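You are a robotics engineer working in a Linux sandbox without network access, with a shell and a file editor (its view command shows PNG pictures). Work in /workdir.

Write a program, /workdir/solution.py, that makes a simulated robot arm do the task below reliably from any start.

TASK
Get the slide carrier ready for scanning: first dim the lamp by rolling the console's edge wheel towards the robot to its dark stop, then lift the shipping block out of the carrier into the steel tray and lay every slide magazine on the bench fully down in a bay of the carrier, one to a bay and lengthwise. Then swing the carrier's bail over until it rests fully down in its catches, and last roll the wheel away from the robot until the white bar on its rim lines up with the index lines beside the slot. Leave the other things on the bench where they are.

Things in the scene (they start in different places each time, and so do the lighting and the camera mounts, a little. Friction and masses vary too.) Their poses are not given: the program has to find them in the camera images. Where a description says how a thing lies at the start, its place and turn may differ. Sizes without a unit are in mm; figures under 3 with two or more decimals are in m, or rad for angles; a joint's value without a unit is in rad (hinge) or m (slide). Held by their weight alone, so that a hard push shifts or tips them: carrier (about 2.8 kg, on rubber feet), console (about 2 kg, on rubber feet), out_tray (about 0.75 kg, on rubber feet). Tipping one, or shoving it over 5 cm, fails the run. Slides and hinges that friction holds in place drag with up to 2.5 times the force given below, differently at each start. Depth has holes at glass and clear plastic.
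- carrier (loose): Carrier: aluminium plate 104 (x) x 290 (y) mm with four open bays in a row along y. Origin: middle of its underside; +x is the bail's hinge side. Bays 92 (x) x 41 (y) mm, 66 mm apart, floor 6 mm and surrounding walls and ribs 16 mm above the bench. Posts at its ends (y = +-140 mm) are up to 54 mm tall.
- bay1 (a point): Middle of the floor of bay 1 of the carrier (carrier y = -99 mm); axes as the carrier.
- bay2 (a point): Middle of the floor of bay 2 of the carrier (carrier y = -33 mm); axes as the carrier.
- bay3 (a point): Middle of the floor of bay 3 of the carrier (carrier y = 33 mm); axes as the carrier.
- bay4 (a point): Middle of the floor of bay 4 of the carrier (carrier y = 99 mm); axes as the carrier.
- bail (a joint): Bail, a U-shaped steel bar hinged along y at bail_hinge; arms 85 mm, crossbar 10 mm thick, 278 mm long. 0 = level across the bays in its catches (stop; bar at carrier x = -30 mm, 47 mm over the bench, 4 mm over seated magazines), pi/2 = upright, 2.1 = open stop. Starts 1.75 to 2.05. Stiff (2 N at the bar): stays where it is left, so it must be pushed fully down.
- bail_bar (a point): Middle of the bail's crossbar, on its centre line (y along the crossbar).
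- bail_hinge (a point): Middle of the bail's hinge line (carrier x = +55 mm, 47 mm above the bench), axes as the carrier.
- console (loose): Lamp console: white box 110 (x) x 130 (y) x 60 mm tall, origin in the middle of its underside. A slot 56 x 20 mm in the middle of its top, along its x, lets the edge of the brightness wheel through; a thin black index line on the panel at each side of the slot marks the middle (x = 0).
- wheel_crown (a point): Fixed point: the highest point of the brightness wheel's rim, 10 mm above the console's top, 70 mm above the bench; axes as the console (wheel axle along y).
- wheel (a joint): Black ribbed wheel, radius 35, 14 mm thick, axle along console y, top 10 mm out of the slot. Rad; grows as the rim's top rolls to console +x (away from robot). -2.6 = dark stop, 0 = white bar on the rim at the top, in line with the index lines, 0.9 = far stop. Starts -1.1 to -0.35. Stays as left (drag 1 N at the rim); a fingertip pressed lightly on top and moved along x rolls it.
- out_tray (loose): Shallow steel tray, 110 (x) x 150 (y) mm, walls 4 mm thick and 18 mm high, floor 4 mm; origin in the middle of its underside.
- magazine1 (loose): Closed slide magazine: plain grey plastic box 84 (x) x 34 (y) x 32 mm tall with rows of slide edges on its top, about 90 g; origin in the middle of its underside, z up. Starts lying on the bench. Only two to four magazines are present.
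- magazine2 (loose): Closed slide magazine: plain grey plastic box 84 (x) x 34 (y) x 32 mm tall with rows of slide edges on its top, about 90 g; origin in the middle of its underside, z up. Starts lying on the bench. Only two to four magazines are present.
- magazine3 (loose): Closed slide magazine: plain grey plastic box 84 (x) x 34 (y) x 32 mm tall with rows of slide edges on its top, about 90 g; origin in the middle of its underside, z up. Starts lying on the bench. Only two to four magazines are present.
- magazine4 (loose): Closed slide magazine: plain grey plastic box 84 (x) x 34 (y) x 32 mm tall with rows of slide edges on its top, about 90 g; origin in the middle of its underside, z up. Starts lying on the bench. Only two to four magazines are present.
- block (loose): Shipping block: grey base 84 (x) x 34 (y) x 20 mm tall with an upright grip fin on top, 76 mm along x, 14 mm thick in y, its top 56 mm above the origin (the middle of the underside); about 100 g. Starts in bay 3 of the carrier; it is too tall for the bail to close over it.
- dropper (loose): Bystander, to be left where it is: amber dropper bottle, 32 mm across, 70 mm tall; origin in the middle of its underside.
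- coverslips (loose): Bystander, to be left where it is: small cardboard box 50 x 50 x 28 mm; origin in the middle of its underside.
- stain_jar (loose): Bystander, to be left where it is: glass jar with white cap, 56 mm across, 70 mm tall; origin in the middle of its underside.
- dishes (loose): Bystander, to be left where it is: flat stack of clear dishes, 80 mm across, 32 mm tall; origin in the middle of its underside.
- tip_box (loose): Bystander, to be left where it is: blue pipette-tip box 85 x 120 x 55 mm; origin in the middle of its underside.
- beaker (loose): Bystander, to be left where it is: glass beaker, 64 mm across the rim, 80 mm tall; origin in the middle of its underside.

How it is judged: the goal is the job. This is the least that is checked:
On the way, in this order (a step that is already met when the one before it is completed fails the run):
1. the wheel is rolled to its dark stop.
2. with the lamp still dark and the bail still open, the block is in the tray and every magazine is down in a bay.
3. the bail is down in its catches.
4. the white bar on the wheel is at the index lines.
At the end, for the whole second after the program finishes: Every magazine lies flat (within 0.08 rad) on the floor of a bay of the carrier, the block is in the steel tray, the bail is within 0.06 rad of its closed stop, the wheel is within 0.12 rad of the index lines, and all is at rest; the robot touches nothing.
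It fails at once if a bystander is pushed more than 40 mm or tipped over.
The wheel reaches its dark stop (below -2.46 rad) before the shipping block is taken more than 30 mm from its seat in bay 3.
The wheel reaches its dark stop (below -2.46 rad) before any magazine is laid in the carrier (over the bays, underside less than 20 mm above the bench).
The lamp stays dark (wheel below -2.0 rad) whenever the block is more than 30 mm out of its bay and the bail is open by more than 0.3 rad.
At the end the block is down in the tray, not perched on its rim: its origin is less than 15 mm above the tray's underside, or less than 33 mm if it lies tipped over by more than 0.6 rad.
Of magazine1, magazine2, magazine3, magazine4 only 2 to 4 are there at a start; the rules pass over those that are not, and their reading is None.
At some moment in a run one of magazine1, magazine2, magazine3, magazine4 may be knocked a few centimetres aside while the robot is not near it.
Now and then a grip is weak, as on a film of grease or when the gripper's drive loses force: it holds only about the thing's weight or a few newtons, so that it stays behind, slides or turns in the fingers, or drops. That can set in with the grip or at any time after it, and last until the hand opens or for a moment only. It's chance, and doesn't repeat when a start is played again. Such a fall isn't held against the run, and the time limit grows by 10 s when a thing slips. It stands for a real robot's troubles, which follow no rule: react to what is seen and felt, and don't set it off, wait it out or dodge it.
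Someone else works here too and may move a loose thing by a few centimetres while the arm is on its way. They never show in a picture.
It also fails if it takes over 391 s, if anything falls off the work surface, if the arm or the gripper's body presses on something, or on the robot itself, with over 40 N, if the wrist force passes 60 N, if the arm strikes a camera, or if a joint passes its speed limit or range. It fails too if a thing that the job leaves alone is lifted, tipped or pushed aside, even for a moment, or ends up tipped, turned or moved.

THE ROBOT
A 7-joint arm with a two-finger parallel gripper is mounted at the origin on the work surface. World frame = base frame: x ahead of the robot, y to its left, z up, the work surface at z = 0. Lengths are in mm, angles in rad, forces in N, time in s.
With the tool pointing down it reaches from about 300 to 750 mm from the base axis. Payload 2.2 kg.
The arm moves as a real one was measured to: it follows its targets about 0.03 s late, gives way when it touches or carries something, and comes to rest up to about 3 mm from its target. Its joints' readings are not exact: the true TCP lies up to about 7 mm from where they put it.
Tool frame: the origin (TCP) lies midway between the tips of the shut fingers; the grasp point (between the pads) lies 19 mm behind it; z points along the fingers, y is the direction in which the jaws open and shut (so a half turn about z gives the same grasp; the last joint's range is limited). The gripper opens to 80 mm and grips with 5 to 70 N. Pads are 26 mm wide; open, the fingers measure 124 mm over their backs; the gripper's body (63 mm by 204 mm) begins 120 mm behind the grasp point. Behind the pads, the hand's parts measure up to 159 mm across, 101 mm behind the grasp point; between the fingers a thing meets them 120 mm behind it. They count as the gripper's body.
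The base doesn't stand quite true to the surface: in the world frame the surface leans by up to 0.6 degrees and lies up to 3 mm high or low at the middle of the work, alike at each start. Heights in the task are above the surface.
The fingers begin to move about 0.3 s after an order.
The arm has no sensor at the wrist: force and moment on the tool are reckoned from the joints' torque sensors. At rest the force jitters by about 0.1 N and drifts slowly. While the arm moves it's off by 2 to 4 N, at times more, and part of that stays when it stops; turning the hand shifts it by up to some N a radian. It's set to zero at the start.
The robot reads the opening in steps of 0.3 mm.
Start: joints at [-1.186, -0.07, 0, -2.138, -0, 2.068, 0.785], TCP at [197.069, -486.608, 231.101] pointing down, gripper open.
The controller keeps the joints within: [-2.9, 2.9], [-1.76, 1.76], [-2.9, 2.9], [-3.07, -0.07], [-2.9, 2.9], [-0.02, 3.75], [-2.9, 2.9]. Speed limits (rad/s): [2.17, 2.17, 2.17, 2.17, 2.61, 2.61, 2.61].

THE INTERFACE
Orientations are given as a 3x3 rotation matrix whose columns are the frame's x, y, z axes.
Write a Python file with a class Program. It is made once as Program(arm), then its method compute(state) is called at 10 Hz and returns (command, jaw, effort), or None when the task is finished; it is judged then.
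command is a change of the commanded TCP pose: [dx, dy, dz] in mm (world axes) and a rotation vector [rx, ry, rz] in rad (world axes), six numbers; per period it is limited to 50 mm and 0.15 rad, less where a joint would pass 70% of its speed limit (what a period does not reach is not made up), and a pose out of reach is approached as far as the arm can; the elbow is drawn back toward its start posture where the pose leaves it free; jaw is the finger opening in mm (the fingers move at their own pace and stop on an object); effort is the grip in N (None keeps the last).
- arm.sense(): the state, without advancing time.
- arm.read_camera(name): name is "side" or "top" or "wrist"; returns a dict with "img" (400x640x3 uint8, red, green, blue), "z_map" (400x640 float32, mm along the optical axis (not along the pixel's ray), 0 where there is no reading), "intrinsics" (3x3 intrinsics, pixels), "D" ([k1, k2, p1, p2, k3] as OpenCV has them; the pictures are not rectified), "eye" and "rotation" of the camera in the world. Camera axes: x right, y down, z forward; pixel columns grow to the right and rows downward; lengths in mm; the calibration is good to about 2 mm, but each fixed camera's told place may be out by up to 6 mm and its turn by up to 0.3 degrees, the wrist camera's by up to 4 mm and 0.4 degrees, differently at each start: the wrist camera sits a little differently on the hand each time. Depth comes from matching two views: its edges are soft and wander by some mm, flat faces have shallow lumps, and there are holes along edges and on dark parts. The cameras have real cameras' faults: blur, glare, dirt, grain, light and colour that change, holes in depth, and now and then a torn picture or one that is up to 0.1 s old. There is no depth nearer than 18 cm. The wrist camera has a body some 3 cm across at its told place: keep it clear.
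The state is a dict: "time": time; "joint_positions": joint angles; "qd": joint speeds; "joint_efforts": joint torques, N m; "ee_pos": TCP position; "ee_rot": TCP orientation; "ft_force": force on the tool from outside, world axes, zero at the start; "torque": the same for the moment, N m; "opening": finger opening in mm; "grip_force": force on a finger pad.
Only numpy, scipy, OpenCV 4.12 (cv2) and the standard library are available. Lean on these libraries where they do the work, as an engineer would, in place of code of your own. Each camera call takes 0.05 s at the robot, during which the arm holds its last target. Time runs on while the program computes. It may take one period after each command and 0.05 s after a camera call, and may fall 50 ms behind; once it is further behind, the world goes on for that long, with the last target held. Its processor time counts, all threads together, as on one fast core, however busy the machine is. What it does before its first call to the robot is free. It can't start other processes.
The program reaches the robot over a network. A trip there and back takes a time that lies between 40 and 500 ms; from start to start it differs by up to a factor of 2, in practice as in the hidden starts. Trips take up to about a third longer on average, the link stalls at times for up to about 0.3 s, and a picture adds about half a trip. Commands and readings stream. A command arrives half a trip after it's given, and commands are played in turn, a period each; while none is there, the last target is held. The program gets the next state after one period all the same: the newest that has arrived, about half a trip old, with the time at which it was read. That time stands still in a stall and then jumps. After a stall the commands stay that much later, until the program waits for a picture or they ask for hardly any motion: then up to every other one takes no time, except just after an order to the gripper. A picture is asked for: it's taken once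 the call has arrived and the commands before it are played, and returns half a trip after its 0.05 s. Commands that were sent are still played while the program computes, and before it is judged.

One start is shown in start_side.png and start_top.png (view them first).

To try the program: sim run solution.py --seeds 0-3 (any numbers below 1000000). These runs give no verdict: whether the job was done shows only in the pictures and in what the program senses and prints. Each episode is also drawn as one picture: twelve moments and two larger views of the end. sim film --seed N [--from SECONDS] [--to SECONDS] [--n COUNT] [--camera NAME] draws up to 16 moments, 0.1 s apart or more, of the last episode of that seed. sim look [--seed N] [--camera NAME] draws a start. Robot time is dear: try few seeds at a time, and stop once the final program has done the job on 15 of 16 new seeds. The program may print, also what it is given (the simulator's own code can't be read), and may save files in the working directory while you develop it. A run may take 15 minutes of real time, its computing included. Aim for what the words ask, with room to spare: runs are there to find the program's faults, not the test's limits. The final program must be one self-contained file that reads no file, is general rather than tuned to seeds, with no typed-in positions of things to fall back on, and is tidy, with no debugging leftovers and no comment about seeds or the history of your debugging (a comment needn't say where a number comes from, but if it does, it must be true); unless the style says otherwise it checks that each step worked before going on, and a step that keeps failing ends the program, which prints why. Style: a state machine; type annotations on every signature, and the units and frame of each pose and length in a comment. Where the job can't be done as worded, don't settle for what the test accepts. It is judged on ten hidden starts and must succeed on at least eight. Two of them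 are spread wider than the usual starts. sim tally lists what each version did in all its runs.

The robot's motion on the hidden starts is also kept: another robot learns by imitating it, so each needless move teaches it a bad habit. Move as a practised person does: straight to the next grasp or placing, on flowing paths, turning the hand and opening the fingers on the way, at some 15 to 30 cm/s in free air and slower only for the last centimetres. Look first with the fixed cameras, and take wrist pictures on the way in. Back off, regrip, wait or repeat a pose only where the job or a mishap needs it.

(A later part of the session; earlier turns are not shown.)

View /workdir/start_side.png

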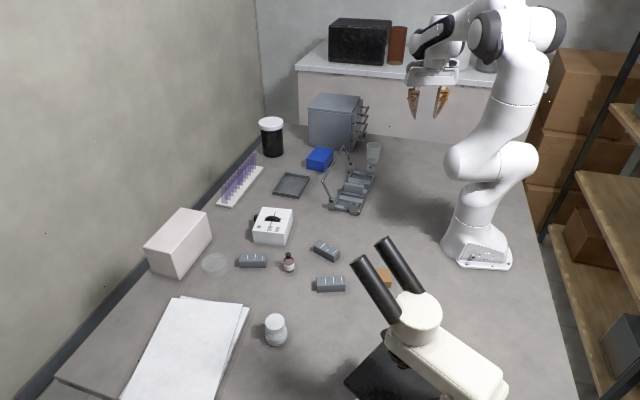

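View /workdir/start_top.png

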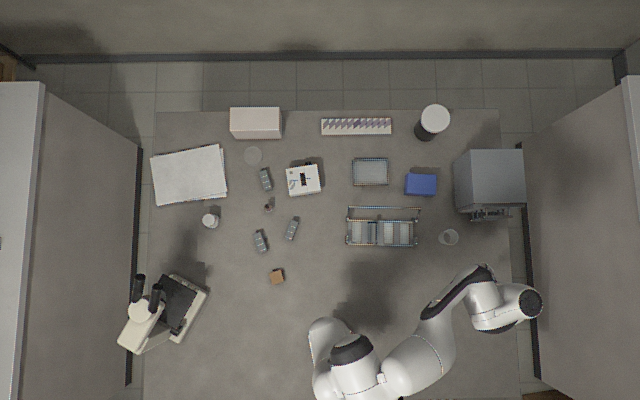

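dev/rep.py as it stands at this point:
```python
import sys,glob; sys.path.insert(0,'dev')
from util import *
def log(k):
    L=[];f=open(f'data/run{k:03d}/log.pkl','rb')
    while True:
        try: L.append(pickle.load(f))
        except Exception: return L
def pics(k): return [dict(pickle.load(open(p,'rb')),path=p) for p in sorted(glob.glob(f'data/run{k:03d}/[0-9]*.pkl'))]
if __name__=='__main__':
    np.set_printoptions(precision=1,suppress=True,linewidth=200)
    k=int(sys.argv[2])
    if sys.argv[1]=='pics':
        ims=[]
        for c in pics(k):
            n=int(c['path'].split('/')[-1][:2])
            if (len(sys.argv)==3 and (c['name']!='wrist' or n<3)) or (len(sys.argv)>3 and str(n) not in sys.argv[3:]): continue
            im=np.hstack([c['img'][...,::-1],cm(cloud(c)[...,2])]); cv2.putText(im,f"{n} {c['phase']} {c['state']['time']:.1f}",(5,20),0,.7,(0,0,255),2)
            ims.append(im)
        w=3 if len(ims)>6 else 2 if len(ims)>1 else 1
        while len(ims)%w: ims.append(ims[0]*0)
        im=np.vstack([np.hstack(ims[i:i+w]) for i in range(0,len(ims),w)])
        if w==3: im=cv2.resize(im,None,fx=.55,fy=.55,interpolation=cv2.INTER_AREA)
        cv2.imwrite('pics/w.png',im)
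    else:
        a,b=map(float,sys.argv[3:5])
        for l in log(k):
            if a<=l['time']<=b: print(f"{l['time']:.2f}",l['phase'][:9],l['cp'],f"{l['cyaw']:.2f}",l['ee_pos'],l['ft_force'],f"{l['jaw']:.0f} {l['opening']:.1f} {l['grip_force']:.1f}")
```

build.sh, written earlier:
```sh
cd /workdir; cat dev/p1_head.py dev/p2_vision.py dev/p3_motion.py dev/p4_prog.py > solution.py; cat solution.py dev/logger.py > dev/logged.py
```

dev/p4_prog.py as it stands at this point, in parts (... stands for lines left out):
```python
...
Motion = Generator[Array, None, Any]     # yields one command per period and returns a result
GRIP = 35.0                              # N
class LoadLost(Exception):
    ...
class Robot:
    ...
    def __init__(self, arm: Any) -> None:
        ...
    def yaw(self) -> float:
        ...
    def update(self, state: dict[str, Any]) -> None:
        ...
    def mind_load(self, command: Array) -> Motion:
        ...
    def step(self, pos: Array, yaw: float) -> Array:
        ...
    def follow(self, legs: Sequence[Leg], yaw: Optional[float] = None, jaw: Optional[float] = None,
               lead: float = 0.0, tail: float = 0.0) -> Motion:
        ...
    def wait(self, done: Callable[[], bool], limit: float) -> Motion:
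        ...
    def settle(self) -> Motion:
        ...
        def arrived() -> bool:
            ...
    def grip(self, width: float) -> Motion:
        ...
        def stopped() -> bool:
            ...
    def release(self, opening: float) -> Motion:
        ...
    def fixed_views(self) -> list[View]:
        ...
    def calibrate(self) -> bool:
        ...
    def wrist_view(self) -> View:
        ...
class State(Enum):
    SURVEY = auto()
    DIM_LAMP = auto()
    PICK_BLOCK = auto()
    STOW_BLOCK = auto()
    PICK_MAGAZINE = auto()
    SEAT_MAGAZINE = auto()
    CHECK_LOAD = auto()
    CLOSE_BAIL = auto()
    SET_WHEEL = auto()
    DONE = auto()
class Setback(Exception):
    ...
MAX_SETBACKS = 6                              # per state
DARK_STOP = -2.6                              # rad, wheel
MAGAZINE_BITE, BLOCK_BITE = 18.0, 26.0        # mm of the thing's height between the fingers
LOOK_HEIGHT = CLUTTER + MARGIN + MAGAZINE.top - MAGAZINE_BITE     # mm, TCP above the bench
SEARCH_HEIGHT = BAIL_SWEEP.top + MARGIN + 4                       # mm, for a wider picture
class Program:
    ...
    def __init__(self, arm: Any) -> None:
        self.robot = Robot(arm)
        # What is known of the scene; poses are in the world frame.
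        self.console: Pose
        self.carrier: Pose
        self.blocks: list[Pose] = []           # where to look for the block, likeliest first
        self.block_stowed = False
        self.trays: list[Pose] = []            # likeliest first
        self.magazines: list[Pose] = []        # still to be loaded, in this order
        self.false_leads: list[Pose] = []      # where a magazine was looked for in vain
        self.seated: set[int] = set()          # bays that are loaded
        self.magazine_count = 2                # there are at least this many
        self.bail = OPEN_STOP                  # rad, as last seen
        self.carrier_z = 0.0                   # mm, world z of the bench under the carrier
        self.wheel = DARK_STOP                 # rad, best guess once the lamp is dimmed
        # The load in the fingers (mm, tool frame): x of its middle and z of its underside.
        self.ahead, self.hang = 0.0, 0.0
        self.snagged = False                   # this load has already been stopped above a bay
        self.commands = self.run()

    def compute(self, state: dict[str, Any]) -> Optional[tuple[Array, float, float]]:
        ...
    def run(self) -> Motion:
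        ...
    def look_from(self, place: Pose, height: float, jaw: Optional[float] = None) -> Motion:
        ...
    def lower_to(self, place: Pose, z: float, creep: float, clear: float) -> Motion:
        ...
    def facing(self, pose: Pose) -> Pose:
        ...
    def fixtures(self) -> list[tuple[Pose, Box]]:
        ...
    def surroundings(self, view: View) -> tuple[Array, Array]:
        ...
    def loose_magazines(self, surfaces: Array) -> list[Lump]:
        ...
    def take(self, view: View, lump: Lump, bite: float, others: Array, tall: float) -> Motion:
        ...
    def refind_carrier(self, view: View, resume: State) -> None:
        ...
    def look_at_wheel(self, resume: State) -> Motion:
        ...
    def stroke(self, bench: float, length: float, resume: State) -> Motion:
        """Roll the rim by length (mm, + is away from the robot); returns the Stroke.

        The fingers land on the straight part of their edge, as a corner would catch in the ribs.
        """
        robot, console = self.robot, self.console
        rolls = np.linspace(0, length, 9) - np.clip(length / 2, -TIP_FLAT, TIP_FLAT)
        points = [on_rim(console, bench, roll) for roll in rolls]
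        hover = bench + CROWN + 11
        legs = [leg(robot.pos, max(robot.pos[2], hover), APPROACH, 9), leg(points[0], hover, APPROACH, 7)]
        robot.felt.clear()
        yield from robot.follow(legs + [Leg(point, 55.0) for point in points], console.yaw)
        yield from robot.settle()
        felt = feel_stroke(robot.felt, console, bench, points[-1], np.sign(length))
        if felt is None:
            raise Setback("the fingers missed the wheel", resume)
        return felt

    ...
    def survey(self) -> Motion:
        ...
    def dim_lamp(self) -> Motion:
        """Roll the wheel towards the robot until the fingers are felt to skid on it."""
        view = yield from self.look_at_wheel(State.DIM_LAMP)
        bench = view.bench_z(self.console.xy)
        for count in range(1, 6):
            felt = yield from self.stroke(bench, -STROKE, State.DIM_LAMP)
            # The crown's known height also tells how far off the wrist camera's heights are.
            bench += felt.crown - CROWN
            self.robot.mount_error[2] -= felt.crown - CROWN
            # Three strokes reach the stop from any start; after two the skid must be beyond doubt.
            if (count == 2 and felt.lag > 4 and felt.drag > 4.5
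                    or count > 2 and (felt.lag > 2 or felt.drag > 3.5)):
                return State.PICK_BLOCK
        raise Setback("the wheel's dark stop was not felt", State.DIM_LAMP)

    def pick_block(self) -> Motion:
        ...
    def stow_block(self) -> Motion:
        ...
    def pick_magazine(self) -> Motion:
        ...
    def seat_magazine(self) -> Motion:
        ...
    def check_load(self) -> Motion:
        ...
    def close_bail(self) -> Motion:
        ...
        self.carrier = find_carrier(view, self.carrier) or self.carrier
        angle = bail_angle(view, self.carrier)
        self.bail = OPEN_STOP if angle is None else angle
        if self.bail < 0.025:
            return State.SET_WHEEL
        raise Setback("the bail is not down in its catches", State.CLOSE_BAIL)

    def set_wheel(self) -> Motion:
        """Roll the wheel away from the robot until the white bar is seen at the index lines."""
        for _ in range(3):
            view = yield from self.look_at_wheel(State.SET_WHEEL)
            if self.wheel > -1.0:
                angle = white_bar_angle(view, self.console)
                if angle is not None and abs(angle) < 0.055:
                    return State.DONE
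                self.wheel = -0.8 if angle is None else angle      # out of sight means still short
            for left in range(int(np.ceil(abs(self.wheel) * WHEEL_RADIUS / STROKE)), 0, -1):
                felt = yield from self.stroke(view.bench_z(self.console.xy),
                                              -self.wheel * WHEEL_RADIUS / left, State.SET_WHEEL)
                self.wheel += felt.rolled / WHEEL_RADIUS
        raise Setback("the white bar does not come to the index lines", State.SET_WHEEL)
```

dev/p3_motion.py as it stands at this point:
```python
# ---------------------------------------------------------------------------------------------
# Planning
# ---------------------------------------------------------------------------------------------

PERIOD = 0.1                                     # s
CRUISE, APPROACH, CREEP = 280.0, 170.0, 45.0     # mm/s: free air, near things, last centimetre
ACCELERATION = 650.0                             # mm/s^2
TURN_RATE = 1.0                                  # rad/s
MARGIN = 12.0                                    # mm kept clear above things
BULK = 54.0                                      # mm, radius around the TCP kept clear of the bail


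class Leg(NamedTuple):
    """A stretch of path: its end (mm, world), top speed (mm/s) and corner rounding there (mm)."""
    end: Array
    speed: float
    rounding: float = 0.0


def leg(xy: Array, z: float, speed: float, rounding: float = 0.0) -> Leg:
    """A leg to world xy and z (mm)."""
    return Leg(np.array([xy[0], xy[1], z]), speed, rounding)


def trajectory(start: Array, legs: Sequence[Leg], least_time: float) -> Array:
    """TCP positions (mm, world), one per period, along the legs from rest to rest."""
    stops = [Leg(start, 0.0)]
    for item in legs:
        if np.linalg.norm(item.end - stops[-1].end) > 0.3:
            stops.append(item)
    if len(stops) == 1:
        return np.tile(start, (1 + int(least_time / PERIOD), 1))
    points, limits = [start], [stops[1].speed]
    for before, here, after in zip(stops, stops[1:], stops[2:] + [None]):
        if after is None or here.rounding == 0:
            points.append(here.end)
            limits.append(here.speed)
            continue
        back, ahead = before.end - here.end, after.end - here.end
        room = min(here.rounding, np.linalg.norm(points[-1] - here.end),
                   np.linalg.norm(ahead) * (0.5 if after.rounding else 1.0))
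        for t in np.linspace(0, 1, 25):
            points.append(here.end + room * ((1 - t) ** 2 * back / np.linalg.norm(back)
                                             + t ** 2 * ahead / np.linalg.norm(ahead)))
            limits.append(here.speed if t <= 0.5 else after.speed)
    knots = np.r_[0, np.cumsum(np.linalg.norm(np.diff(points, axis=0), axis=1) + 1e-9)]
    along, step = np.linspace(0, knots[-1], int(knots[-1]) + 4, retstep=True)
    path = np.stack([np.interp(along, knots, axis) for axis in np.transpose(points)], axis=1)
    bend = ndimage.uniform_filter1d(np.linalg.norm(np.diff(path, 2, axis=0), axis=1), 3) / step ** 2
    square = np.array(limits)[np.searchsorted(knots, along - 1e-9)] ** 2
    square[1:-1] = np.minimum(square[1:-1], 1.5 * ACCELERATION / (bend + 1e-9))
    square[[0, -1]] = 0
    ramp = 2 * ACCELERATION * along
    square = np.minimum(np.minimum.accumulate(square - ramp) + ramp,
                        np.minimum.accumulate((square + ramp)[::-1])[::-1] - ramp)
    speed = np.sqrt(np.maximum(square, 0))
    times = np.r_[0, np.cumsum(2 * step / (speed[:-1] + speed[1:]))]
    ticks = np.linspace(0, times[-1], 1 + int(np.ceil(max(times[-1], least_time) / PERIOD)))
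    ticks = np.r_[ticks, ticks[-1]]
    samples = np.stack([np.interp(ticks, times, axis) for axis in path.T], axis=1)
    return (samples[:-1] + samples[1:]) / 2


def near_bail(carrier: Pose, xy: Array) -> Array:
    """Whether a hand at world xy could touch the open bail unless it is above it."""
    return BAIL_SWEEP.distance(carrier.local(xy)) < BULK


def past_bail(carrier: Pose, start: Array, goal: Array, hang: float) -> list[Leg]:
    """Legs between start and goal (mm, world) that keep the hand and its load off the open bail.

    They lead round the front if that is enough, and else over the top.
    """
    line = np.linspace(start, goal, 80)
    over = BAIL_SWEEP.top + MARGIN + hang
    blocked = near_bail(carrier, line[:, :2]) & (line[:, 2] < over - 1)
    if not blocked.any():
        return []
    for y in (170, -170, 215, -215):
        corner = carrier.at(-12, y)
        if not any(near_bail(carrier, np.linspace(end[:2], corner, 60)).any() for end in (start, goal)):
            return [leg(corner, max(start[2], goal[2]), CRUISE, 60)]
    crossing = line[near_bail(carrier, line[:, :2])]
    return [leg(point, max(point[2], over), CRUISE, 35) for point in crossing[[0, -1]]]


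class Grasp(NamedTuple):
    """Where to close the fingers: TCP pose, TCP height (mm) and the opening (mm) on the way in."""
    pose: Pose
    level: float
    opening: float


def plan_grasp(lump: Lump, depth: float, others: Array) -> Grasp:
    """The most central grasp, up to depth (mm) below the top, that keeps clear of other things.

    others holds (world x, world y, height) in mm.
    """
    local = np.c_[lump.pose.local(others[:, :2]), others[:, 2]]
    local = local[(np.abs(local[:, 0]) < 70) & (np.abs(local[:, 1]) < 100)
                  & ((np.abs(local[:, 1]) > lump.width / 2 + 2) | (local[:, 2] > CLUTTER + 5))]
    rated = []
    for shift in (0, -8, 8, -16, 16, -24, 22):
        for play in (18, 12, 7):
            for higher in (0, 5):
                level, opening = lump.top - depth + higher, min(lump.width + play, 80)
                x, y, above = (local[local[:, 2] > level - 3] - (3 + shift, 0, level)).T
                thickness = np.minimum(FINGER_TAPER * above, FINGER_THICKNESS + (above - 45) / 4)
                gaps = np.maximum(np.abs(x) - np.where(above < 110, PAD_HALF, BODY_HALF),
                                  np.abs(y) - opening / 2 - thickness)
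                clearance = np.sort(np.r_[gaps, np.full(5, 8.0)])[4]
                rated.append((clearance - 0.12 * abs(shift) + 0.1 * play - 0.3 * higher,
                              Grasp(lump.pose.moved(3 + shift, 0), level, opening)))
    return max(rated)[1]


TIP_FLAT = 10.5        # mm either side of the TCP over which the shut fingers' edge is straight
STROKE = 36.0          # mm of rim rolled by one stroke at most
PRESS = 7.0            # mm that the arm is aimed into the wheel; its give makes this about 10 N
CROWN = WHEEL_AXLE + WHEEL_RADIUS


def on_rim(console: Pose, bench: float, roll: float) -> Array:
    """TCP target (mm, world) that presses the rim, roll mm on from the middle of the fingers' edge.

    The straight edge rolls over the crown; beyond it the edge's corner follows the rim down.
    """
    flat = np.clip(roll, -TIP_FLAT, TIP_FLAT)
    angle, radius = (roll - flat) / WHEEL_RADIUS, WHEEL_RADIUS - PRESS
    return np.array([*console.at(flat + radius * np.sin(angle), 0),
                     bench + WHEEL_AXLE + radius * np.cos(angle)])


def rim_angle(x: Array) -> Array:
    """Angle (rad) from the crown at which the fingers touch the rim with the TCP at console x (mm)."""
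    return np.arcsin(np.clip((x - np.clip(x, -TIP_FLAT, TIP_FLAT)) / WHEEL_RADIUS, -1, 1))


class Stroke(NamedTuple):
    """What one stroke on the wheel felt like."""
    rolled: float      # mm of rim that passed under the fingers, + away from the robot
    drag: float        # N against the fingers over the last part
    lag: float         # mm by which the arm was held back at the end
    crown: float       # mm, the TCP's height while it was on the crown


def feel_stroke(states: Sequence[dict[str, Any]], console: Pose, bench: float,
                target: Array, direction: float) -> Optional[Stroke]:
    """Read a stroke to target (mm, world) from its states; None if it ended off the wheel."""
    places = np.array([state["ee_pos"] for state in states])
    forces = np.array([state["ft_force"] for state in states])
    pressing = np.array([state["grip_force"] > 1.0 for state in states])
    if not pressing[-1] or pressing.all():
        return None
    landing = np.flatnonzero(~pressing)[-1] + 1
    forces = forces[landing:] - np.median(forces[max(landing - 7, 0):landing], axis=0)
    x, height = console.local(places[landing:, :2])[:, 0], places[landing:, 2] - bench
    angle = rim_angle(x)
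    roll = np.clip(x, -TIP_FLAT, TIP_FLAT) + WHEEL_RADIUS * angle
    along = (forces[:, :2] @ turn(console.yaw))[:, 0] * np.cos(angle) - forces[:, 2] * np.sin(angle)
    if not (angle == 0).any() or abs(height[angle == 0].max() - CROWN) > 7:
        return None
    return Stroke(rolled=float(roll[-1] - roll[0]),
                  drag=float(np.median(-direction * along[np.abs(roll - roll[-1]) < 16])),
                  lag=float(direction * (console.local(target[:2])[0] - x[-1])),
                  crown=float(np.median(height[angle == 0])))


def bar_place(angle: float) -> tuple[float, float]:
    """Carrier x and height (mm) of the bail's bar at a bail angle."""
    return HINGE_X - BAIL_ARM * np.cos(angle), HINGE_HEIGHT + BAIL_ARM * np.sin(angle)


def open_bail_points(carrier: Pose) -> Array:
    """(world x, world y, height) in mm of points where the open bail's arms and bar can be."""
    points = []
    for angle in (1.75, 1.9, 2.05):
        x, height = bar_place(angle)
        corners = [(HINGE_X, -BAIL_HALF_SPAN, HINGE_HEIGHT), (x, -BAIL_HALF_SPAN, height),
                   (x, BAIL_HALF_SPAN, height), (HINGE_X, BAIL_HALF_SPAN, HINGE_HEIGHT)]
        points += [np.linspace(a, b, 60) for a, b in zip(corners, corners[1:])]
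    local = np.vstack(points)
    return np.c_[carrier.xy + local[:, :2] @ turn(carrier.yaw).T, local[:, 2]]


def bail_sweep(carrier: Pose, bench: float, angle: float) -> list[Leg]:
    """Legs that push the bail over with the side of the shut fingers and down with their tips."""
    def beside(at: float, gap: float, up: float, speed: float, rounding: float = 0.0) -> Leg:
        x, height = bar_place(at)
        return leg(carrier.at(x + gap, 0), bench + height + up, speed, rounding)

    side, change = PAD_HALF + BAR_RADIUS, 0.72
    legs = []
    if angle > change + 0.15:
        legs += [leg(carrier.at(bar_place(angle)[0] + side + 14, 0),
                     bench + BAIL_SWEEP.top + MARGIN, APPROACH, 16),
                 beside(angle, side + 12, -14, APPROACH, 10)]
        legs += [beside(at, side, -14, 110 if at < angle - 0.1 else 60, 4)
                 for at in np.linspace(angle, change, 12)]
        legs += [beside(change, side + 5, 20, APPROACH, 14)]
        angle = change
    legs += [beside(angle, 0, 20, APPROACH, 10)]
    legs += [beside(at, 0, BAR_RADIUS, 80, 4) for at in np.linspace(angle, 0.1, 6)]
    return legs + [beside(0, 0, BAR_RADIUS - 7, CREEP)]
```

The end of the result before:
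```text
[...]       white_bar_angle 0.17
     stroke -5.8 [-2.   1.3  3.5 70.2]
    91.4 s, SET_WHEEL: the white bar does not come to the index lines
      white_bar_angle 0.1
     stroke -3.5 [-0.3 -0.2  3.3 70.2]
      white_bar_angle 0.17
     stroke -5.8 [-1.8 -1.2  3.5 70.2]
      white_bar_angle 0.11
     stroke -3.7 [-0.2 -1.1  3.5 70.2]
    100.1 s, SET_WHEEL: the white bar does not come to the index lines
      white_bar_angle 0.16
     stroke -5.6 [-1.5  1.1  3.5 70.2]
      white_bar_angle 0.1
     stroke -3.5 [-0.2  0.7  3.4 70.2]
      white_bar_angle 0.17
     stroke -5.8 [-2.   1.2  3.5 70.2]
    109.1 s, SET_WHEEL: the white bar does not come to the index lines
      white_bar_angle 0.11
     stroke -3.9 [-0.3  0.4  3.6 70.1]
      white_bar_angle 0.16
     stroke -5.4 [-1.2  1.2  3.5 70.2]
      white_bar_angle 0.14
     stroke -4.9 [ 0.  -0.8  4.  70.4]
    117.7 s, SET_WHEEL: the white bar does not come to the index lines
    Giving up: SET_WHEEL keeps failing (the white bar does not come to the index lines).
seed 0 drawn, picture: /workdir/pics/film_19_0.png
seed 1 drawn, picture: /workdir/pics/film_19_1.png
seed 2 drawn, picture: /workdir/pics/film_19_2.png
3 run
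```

```bash
cd /workdir; python3 dev/rep.py log 1 47 60
```

```text
47.06 set_wheel [ 494.8 -136.5   82.7] -0.11 [ 493.2 -138.7   50.1] [-11.3  -2.3  10.2] 0 0.6 5.2
47.15 set_wheel [ 497.7 -130.    97. ] -0.11 [ 493.4 -138.7   50.6] [-11.8  -1.6   8.9] 0 0.6 4.4
47.26 set_wheel [ 503.2 -117.5  105.5] -0.12 [ 493.4 -138.7   54.5] [-10.4  -2.2  -0.5] 0 0.6 0.0
47.35 set_wheel [511.6 -98.8 109.4] -0.13 [ 495.  -138.7   64.6] [-10.5  -2.2  -3.3] 0 0.6 0.0
47.45 set_wheel [522.1 -75.  111.5] -0.15 [ 496.1 -137.    83.7] [-9.3 -3.4 -1.4] 0 0.6 0.0
47.56 set_wheel [533.4 -49.5 113.7] -0.16 [ 498.4 -129.5  102.4] [-10.4  -3.    0.8] 0 0.6 0.0
47.66 set_wheel [544.8 -24.  115.9] -0.18 [ 503.8 -115.   109.2] [-10.2  -6.8   2. ] 0 0.6 0.0
47.75 set_wheel [556.1   1.5 118.2] -0.20 [511.7 -95.7 110.5] [-10.4  -3.6  -2.8] 0 0.6 0.0
47.86 set_wheel [567.4  27.  120.4] -0.21 [523.6 -68.6 112.1] [-9.3 -3.2  0.2] 0 0.6 0.0
47.95 set_wheel [578.8  52.5 122.6] -0.23 [534.2 -44.6 114.3] [-9.7 -1.  -0.2] 0 0.6 0.0
48.05 set_wheel [590.   77.8 124.8] -0.24 [545.4 -19.1 116.8] [-9.  -2.9 -2.4] 0 0.6 0.0
48.16 set_wheel [600.2 100.8 126.8] -0.26 [557.4   8.1 119.1] [-9.1 -3.4 -0.5] 0 0.6 0.0
48.26 set_wheel [608.1 118.5 128.3] -0.27 [568.7  33.6 121.1] [-10.4  -2.3  -0.1] 0 0.6 0.0
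48.36 set_wheel [613.4 130.4 129.4] -0.28 [579.9  59.2 123.3] [-10.5  -1.7  -0.4] 0 0.6 0.0
48.46 set_wheel [616.  136.3 129.9] -0.28 [591.   84.3 125.5] [-8.3 -3.2 -0.1] 0 0.6 0.0
48.56 set_wheel [616.7 137.8 130. ] -0.29 [600.9 106.8 127.2] [-8.5 -1.4  0.5] 0 0.6 0.0
48.65 set_wheel [616.7 137.8 130. ] -0.29 [607.9 122.4 128.4] [-8.5  0.1 -0.7] 0 0.6 0.0
48.76 set_wheel [616.7 137.1 128.6] -0.28 [613.3 133.6 129.4] [-6.8 -1.2 -1.6] 0 0.6 0.0
49.26 set_wheel [618.5 136.7 122.4] -0.28 [616.3 137.2 130.1] [-9.6 -0.6  0.5] 0 0.6 0.0
49.35 set_wheel [621.9 135.9 110.3] -0.28 [616.3 137.1 130.1] [-9.2 -0.6  0.5] 0 0.6 0.0
49.46 set_wheel [626.  135.   95.5] -0.28 [616.2 136.8 129.7] [-9.1 -0.7  0.2] 0 0.6 0.0
49.56 set_wheel [629.1 134.3  83.8] -0.28 [615.9 136.3 126.4] [-8.1 -2.5  0.2] 0 0.6 0.0
49.66 set_wheel [630.3 134.   76.7] -0.28 [618.  136.1 118.1] [-8.8  0.8 -0.3] 0 0.6 0.0
49.76 set_wheel [630.5 133.9  71.3] -0.28 [621.7 135.2 103.6] [-8.9 -2.2  1.5] 0 0.6 0.0
49.86 set_wheel [630.5 133.9  65.8] -0.28 [626.  134.3  87. ] [-7.  -3.9 -0.4] 0 0.6 0.0
49.95 set_wheel [632.2 133.5  62.4] -0.28 [628.8 133.9  77.1] [-9.2 -1.1 -0.2] 0 0.6 0.0
50.04 set_wheel [636.5 132.2  61.7] -0.28 [629.6 133.9  73.4] [-7.5 -0.3 -1.1] 0 0.6 0.0
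50.16 set_wheel [641.7 130.7  61.7] -0.28 [629.7 134.1  70.3] [-9.  -1.6  2. ] 0 0.6 1.7
50.25 set_wheel [647.  129.2  61.6] -0.28 [630.2 134.   68.4] [-12.5  -0.7  10.7] 0 0.6 5.4
50.35 set_wheel [652.2 127.7  61.5] -0.28 [631.8 133.5  68.6] [-11.8   0.1  12.1] 0 0.6 5.5
50.46 set_wheel [656.3 126.5  61. ] -0.28 [638.7 131.4  68.8] [-12.1  -1.4  11.6] 0 0.6 6.2
50.56 set_wheel [657.8 126.1  60.7] -0.28 [644.9 129.6  68.7] [-9.8 -1.1  9.9] 0 0.6 6.1
50.66 set_wheel [657.8 126.1  60.7] -0.28 [650.4 127.9  68.3] [-9.4 -1.6 10.3] 0 0.6 5.4
50.73 set_wheel [657.8 126.1  60.7] -0.28 [654.4 126.7  67.5] [-9.1 -2.2  8.1] 0 0.6 4.7
50.73 set_wheel [657.8 126.1  60.7] -0.28 [654.4 126.7  67.5] [-9.1 -2.2  8.1] 0 0.6 4.7
50.95 set_wheel [657.8 126.1  60.7] -0.28 [660.8 124.9  65.2] [-7.6 -2.4  6.9] 0 0.6 4.0
51.05 set_wheel [657.8 126.1  62.2] -0.28 [660.7 125.   65.2] [-8.2 -2.7  7.4] 0 0.6 4.0
51.16 set_wheel [657.7 126.1  68.2] -0.28 [660.7 125.   65.2] [-8.4 -3.   7. ] 0 0.6 4.1
51.24 set_wheel [655.3 126.8  75.8] -0.28 [660.7 125.   65.1] [-8.4 -2.8  7.2] 0 0.6 4.1
51.36 set_wheel [647.4 129.1  79.3] -0.28 [660.7 125.   65.1] [-8.3 -2.7  6.9] 0 0.6 4.1
51.46 set_wheel [637.4 132.   79.1] -0.28 [660.8 125.   65.3] [-8.5 -2.2  6.1] 0 0.6 3.8
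51.56 set_wheel [631.7 133.6  76.1] -0.28 [660.7 125.   67. ] [-6.3 -2.1  2.8] 0 0.6 1.9
51.64 set_wheel [630.5 133.9  71.1] -0.28 [659.6 125.4  70.4] [-7.5 -2.3 -2.2] 0 0.6 0.1
51.76 set_wheel [630.5 133.9  65.8] -0.28 [654.2 127.8  77.8] [-6.1 -1.8  1.1] 0 0.6 0.0
51.85 set_wheel [632.1 133.5  62.4] -0.28 [644.5 130.3  81.3] [-7.7 -2.4 -0.1] 0 0.6 0.0
51.96 set_wheel [636.3 132.3  61.7] -0.28 [633.3 133.5  79.4] [-10.3  -1.   -0.9] 0 0.6 0.0
52.06 set_wheel [641.4 130.8  61.7] -0.28 [629.5 134.5  74.2] [-9.4 -1.3 -2.2] 0 0.6 0.0
52.15 set_wheel [646.5 129.3  61.6] -0.28 [629.5 133.6  69.5] [-10.6  -1.3   4.7] 0 0.6 3.4
52.26 set_wheel [651.6 127.9  61.5] -0.28 [629.9 133.9  68.7] [-11.6  -1.5   6.2] 0 0.6 4.4
52.36 set_wheel [655.6 126.7  61.1] -0.28 [632.1 133.2  68.4] [-13.8  -2.    9.4] 0 0.6 6.0
52.45 set_wheel [657.  126.3  60.9] -0.28 [637.9 131.5  68.8] [-10.3  -2.5  12.1] 0 0.6 6.1
52.56 set_wheel [657.  126.3  60.9] -0.28 [644.3 129.6  68.7] [-10.2  -1.8  11.4] 0 0.6 6.2
52.66 set_wheel [657.  126.3  60.9] -0.28 [649.6 128.1  68.3] [-9.2 -2.4  8.6] 0 0.6 5.5
52.76 set_wheel [657.  126.3  60.9] -0.28 [654.8 126.5  67.3] [-8.6 -2.5  8.8] 0 0.6 4.7
52.86 set_wheel [657.  126.3  60.9] -0.28 [658.7 125.4  66. ] [-7.4 -2.9  8.3] 0 0.6 4.3
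52.96 set_wheel [657.  126.3  60.9] -0.28 [659.8 125.1  65.5] [-7.8 -2.7  8.1] 0 0.6 4.2
53.05 set_wheel [657.  126.3  62.3] -0.28 [659.7 125.2  65.5] [-7.7 -2.4  8.2] 0 0.6 4.2
53.16 set_wheel [657.  126.3  68. ] -0.28 [659.7 125.2  65.5] [-7.7 -2.3  8.6] 0 0.6 4.2
53.26 set_wheel [654.9 126.9  75.5] -0.28 [659.7 125.2  65.5] [-7.2 -2.3  8.5] 0 0.6 4.2
53.36 set_wheel [647.6 129.   79.2] -0.28 [659.7 125.1  65.5] [-7.3 -2.2  8.4] 0 0.6 4.2
53.46 set_wheel [637.8 131.8  79.2] -0.28 [659.8 125.2  65.7] [-7.7 -1.5  8.2] 0 0.6 3.9
53.56 set_wheel [631.9 133.5  76.4] -0.28 [659.7 125.2  67.2] [-6.6 -2.5  2.5] 0 0.6 2.1
53.66 set_wheel [630.6 133.9  71.6] -0.28 [658.4 125.7  71.2] [-8.5 -2.6 -3.5] 0 0.6 0.0
53.76 set_wheel [630.5 133.9  66.4] -0.28 [654.  127.7  77.3] [-9.9 -2.3  0.2] 0 0.6 0.0
53.85 set_wheel [631.7 133.6  62.8] -0.28 [645. 130.  81.] [-6.8 -1.8  0.4] 0 0.6 0.0
53.96 set_wheel [635.3 132.5  61.7] -0.28 [633.9 133.1  79.7] [-8.2 -2.4 -0.1] 0 0.6 0.0
54.06 set_wheel [640.3 131.1  61.7] -0.28 [629.7 134.5  74.7] [-8.5 -1.5  1.3] 0 0.6 0.0
54.16 set_wheel [645.3 129.7  61.7] -0.28 [629.5 133.7  69.5] [-10.1  -1.    7.1] 0 0.6 3.2
54.25 set_wheel [650.2 128.3  61.6] -0.28 [629.8 134.   68.7] [-12.3  -1.5  10.3] 0 0.6 4.3
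54.36 set_wheel [654.  127.2  61.4] -0.28 [631.2 133.6  68.3] [-14.2  -0.7  11.4] 0 0.6 5.8
54.45 set_wheel [655.4 126.8  61.2] -0.28 [636.5 132.1  68.6] [-11.1   0.3  11.9] 0 0.6 6.2
54.55 set_wheel [655.4 126.8  61.2] -0.28 [642.5 130.2  68.7] [-12.3  -2.1  11.2] 0 0.6 6.3
54.65 set_wheel [655.4 126.8  61.2] -0.28 [647.8 128.7  68.5] [-10.9  -2.   10.7] 0 0.6 5.7
54.76 set_wheel [655.4 126.8  61.2] -0.28 [653.2 127.1  67.7] [-9.7 -1.3  9.5] 0 0.6 4.9
54.86 set_wheel [655.4 126.8  61.2] -0.28 [656.9 126.   66.6] [-8.8 -1.2  8.2] 0 0.6 4.6
54.96 set_wheel [655.4 126.8  61.2] -0.28 [657.9 125.7  66.2] [-10.2  -0.6   7.7] 0 0.6 4.4
55.06 set_wheel [655.4 126.8  62.6] -0.28 [657.9 125.8  66.2] [-10.   -0.6   7.4] 0 0.6 4.4
55.16 set_wheel [655.3 126.8  67.9] -0.28 [657.9 125.8  66.2] [-9.9 -0.9  7.3] 0 0.6 4.4
55.26 set_wheel [654.7 127.   78.6] -0.28 [657.9 125.8  66.3] [-10.   -0.8   7.4] 0 0.6 4.4
55.36 set_wheel [650.9 128.1  93.8] -0.28 [657.9 125.8  66.4] [-9.9 -0.4  7.3] 0 0.6 4.2
55.46 set_wheel [642.3 130.6 109.4] -0.28 [657.9 125.8  67.7] [-7.5 -1.7  3.2] 0 0.6 2.4
55.56 set_wheel [631.5 133.6 120.5] -0.28 [657.  125.9  72. ] [-9.1 -1.4 -3.3] 0 0.6 0.0
55.66 set_wheel [623.  136.1 126.5] -0.28 [655.1 126.7  83.4] [-8.1 -2.2 -3.2] 0 0.6 0.0
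55.75 set_wheel [618.6 137.4 129.3] -0.28 [651.2 128.5 100.9] [-6.8 -1.6 -1. ] 0 0.6 0.0
55.85 set_wheel [617.5 137.7 130. ] -0.28 [640.3 131.4 118.1] [-8.8 -1.4  1. ] 0 0.6 0.0
55.95 set_wheel [617.5 137.7 130. ] -0.28 [628.1 135.1 126.9] [-10.2  -2.2   0.6] 0 0.6 0.0
56.06 set_wheel [618.3 137.  129. ] -0.28 [619.5 137.1 129.6] [-9.4 -1.1 -0.3] 0 0.6 0.0
56.52 set_wheel [620.9 136.3 123.8] -0.28 [617.6 137.2 130.2] [-8.1 -2.9 -2.6] 0 0.6 0.0
56.62 set_wheel [626.2 134.8 113.5] -0.28 [617.6 137.2 130.3] [-8.4 -2.8 -2.2] 0 0.6 0.0
56.72 set_wheel [633.  132.9 100.1] -0.28 [617.9 137.3 130.1] [-8.  -2.1 -1.1] 0 0.6 0.0
56.83 set_wheel [639.1 131.2  88. ] -0.28 [618.6 137.1 128. ] [-10.9  -2.    0.3] 0 0.6 0.0
56.92 set_wheel [642.4 130.3  79.8] -0.28 [620.8 135.7 120.7] [-8.4 -0.6  0.4] 0 0.6 0.0
57.02 set_wheel [643.3 130.   74.3] -0.28 [627.  133.7 107.2] [-8.9 -1.2  1.7] 0 0.6 0.0
57.12 set_wheel [643.4 130.   69. ] -0.28 [634.7 131.5  91.6] [-7.5 -0.7 -0.1] 0 0.6 0.0
57.23 set_wheel [643.4 130.   64. ] -0.28 [640.3 130.   80.2] [-8.  -0.6 -0.4] 0 0.6 0.0
57.32 set_wheel [641.  130.7  61.6] -0.28 [642.3 129.8  75.3] [-9.8 -1.4 -1.1] 0 0.6 0.0
57.42 set_wheel [637.3 131.8  61.6] -0.28 [642.5 129.9  72.4] [-8.3 -1.   0.8] 0 0.6 0.0
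57.52 set_wheel [635.9 132.2  61.6] -0.28 [643.  130.   69.1] [-10.1  -2.6  10.2] 0 0.6 5.6
57.62 set_wheel [635.9 132.2  61.6] -0.28 [643.  129.9  68.8] [-10.2  -3.2  11.6] 0 0.6 5.9
57.73 set_wheel [635.9 132.2  61.6] -0.28 [642.5 130.2  68.5] [-7.8 -3.9 12.9] 0 0.6 6.5
57.82 set_wheel [635.9 132.2  61.6] -0.28 [641.  130.5  68.7] [-6.7 -3.2 11.4] 0 0.6 6.0
57.92 set_wheel [635.9 132.2  61.6] -0.28 [639.6 131.1  68.7] [-6.8 -3.4 10.8] 0 0.6 6.0
58.02 set_wheel [635.9 132.2  63.1] -0.28 [639.5 131.1  68.7] [-6.8 -2.8 10.4] 0 0.6 6.1
58.12 set_wheel [635.9 132.2  69.1] -0.28 [639.6 131.1  68.7] [-6.9 -2.8 10.4] 0 0.6 6.0
58.22 set_wheel [635.4 132.3  81. ] -0.28 [639.6 131.   68.7] [-7.  -2.8 10.6] 0 0.6 6.0
58.33 set_wheel [632.4 133.2  97.8] -0.28 [639.6 131.1  68.8] [-7.2 -2.3  9.5] 0 0.6 5.7
58.42 set_wheel [626.7 134.9 113.7] -0.28 [639.7 131.1  69.9] [-5.8 -2.5  3.6] 0 0.6 2.7
58.52 set_wheel [620.9 136.5 124. ] -0.28 [638.  131.4  73.1] [-7.7  0.1 -2. ] 0 0.6 0.0
58.62 set_wheel [617.5 137.5 128.8] -0.28 [636.2 132.7  85.6] [-9.5 -1.5 -3.9] 0 0.6 0.0
58.73 set_wheel [616.6 137.8 130. ] -0.28 [632.8 133.9 107.2] [-7.  -1.4 -0.6] 0 0.6 0.0
58.83 set_wheel [616.6 137.8 130. ] -0.28 [625.2 135.6 124.1] [-9.1 -0.2 -0.5] 0 0.6 0.0
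58.92 set_wheel [617.4 137.7 128.1] -0.28 [619.2 137.5 129.8] [-9.3 -0.8 -0.1] 0 0.6 0.0
59.39 set_wheel [620.2 136.8 122.6] -0.28 [616.7 137.9 129.5] [-7.  -1.9 -0.8] 0 0.6 0.0
59.50 set_wheel [625.8 135.1 111.6] -0.28 [616.7 137.9 129.5] [-7.  -1.9 -1. ] 0 0.6 0.0
59.59 set_wheel [632.9 133.   97.8] -0.28 [616.7 137.9 129.5] [-7.1 -1.9 -0.7] 0 0.6 0.0
59.70 set_wheel [638.7 131.3  85.8] -0.28 [616.8 137.5 127.6] [-7.2 -0.4 -2. ] 0 0.6 0.0
59.80 set_wheel [641.5 130.4  78.1] -0.28 [620.1 136.2 119.7] [-9.7 -1.2  1.7] 0 0.6 0.0
59.90 set_wheel [642.1 130.3  72.5] -0.28 [626.9 134.  105.3] [-8.5 -1.1 -0.4] 0 0.6 0.0
59.99 set_wheel [642.2 130.2  67.1] -0.28 [634.  131.6  90.6] [-8.5 -2.5 -1.4] 0 0.6 0.0
```

```bash
cd /workdir; python3 - <<'EOF'
s=open('dev/p4_prog.py').read()
a=s.index('    def set_wheel')
s=s[:a]+'''    def set_wheel(self) -> Motion:
        """Roll the wheel away from the robot until the white bar is seen at the index lines."""
        strokes = 0
        for _ in range(4):
            view = yield from self.look_at_wheel(State.SET_WHEEL)
            if self.wheel > -1.0:
                angle = white_bar_angle(view, self.console)
                if angle is None:
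                    angle = -0.8                  # out of sight means still short
                elif abs(angle) < 0.06:
                    return State.DONE
                elif strokes:
                    self.surplus += np.clip((angle - self.wheel) * WHEEL_RADIUS / strokes, -2, 2)
                self.wheel = angle
            strokes = int(np.ceil(abs(self.wheel) * WHEEL_RADIUS / STROKE))
            for left in range(strokes, 0, -1):
                length = -self.wheel * WHEEL_RADIUS / left - self.surplus
                felt = yield from self.stroke(view.bench_z(self.console.xy), length, State.SET_WHEEL)
                self.wheel += felt.rolled / WHEEL_RADIUS
                self.surplus = felt.rolled - length
        raise Setback("the white bar does not come to the index lines", State.SET_WHEEL)
'''
s=s.replace('''            # Three strokes reach the stop from any start; after two the skid must be beyond doubt.
            if (count == 2 and felt.lag > 4 and felt.drag > 4.5
                    or count > 2 and (felt.lag > 2 or felt.drag > 3.5)):
                return State.PICK_BLOCK
''','''            # The very first stroke cannot reach the stop, so it shows what free rolling feels like.
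            # Three reach it from any start; before that the skid must be beyond doubt.
            if self.free_lag is None:
                self.free_lag = felt.lag
            held_back = felt.lag - self.free_lag
            if held_back > 4.5 and felt.drag > 2.5 or count > 2 and (held_back > 2.5 or felt.drag > 4):
                return State.PICK_BLOCK
''')
s=s.replace('''        # The load in the fingers''','''        self.free_lag: Optional[float] = None  # mm, Stroke.lag while the wheel turns freely
        self.surplus = 4.0                     # mm a stroke rolls beyond its length, as the arm sags
        # The load in the fingers''')
s=s.replace("points[-1], np.sign(length))","points[-1], np.copysign(1, length))")
open('dev/p4_prog.py','w').write(s)
s=open('dev/p3_motion.py').read()
s=s.replace("CROWN = WHEEL_AXLE","UNFELT_ROLL = 1.6      # mm the rim moves away from the robot, unseen by the joints, in each stroke\nCROWN = WHEEL_AXLE")
s=s.replace("rolled=float(roll[-1] - roll[0]),","rolled=float(roll[-1] - roll[0]) + UNFELT_ROLL,")
open('dev/p3_motion.py','w').write(s)
EOF
sh dev/build.sh; sim run dev/logged.py --seeds 5-8
```

```text
seed 5: ran (72.12 s, 0.64 s of it while the program computed)
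  peaks (forces smoothed over 0.04 s; joint_speed as a share of its limit): {'wrist_N': 14.64, 'joint_speed': 0.46}; upsets: ['magazine4 knocked at 57.0 s']
  printed:
    LOG 4
      mount_error [-2.25, -1.5, 0.0]
     stroke -36.0 [-31.   -0.5  -0.5  70.2]
     stroke -36.0 [-29.7   3.2   1.2  70. ]
     stroke -36.0 [-22.4   7.4   8.8  69.7]
      plan_grasp [ 3.  36.2 31.4]
      plan_grasp [ 3. 14. 52.]
      held_magazine [-2.95, 14.27]
      plan_grasp [ 3. 14. 52.]
      held_magazine [-2.38, 13.76]
      plan_grasp [ 3. 14. 52.]
      held_magazine [-3.89, 13.58]
      read_bays ({1, 2, 3}, {0})
      bail_angle 1.96
     stroke 26.3 [31.  -0.9 -3.6 70.1]
     stroke 25.3 [30.4  1.5 -3.5 70.1]
     stroke 24.5 [29.6  1.4 -3.3 69.9]
      white_bar_angle -0.01
    70.1 s: done, 3 magazines loaded.
seed 6: ran (80.73 s, 0.52 s of it while the program computed)
  peaks (forces smoothed over 0.04 s; joint_speed as a share of its limit): {'wrist_N': 12.56, 'joint_speed': 0.53}; upsets: ['magazine1 knocked at 19.1 s']
  printed:
    LOG 7
      mount_error [2.12, -1.25, 0.0]
     stroke -36.0 [-29.7   1.5   0.6  67.1]
     stroke -36.0 [-30.6   1.6  -0.1  69.2]
     stroke -36.0 [-22.4   8.6   7.7  70. ]
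      plan_grasp [ 3.  36.4 31.5]
    23.0 s, PICK_MAGAZINE: the magazine lies too far aside to judge the grasp
      plan_grasp [ 3. 14. 52.]
      held_magazine [-2.77, 14.91]
      plan_grasp [ 3. 14. 52.]
      held_magazine [-3.72, 15.38]
      plan_grasp [ 3. 14. 52.]
      held_magazine [-3.32, 14.82]
      plan_grasp [ 3. 14. 52.]
      held_magazine [-2.47, 15.27]
      read_bays ({0, 1, 2, 3}, set())
      bail_angle 1.88
     stroke 26.3 [30.   1.2 -2.5 69.8]
     stroke 26.9 [31.   0.2 -2.6 69.8]
     stroke 25.9 [30.1  1.5 -2.5 69.8]
      white_bar_angle -0.0
    78.9 s: done, 4 magazines loaded.
seed 7: ran (87.43 s, 0.5 s of it while the program computed)
  peaks (forces smoothed over 0.04 s; joint_speed as a share of its limit): {'wrist_N': 13.04, 'joint_speed': 0.44}; upsets: ['magazine2 knocked at 29.2 s']
  printed:
    LOG 6
      mount_error [1.38, 0.62, 0.0]
     stroke -36.0 [-30.9   0.9  -0.5  67.8]
     stroke -36.0 [-32.    0.8  -0.8  69.3]
     stroke -36.0 [-22.6   7.6   8.5  69.9]
      plan_grasp [ 3.  36.1 31.8]
      plan_grasp [ 3. 14. 52.]
      held_magazine [-2.25, 14.54]
      plan_grasp [ 3. 14. 52.]
      held_magazine [-3.66, 14.2]
      plan_grasp [-21.  14.  52.]
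      held_magazine [21.76, 16.63]
      plan_grasp [ 3. 14. 52.]
      held_magazine [-4.09, 14.24]
      read_bays ({0, 1, 2, 3}, set())
      bail_angle 1.94
     stroke 26.3 [29.6 -0.5 -2.1 68.9]
     stroke 27.4 [30.4  0.2 -2.  68.8]
     stroke 28.0 [30.9  1.  -2.  69. ]
      white_bar_angle -0.14
     stroke 3.8 [ 7.1  0.9 -1.4 69.1]
      white_bar_angle 0.06
     stroke -5.5 [ 0.   0.5  3.3 69.2]
      white_bar_angle 0.04
    85.5 s: done, 4 magazines loaded.
seed 8: ran (72.84 s, 0.75 s of it while the program computed)
  peaks (forces smoothed over 0.04 s; joint_speed as a share of its limit): {'wrist_N': 12.92, 'joint_speed': 0.53}; upsets: ['magazine1 was moved 16 mm at 7.0 s', 'magazine3 knocked at 15.1 s']
  printed:
    LOG 5
      mount_error [2.38, 0.88, 0.0]
     stroke -36.0 [-30.2   2.2   0.7  68.5]
     stroke -36.0 [-22.4   4.9   8.6  69.7]
      plan_grasp [ 3.  36.2 31.6]
      plan_grasp [ 3. 14. 52.]
      held_magazine [-2.37, 13.26]
    31.8 s, PICK_MAGAZINE: the magazine lies too far aside to judge the grasp
      plan_grasp [ 3. 14. 52.]
      held_magazine [-2.84, 13.51]
      plan_grasp [ 3. 14. 52.]
      held_magazine [-3.24, 13.46]
      read_bays ({1, 2, 3}, {0})
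      bail_angle 1.84
     stroke 26.3 [28.6  0.9 -1.3 68.6]
     stroke 28.9 [31.1  2.3 -1.4 68.6]
     stroke 29.2 [31.4  1.2 -1.4 68.5]
      white_bar_angle -0.07
     stroke 1.1 [ 2.1  2.   0.9 69.3]
      white_bar_angle 0.01
    70.9 s: done, 3 magazines loaded.
seed 5 drawn, picture: /workdir/pics/film_23_5.png
seed 6 drawn, picture: /workdir/pics/film_23_6.png
seed 7 drawn, picture: /workdir/pics/film_23_7.png
seed 8 drawn, picture: /workdir/pics/film_23_8.png
4 run
```

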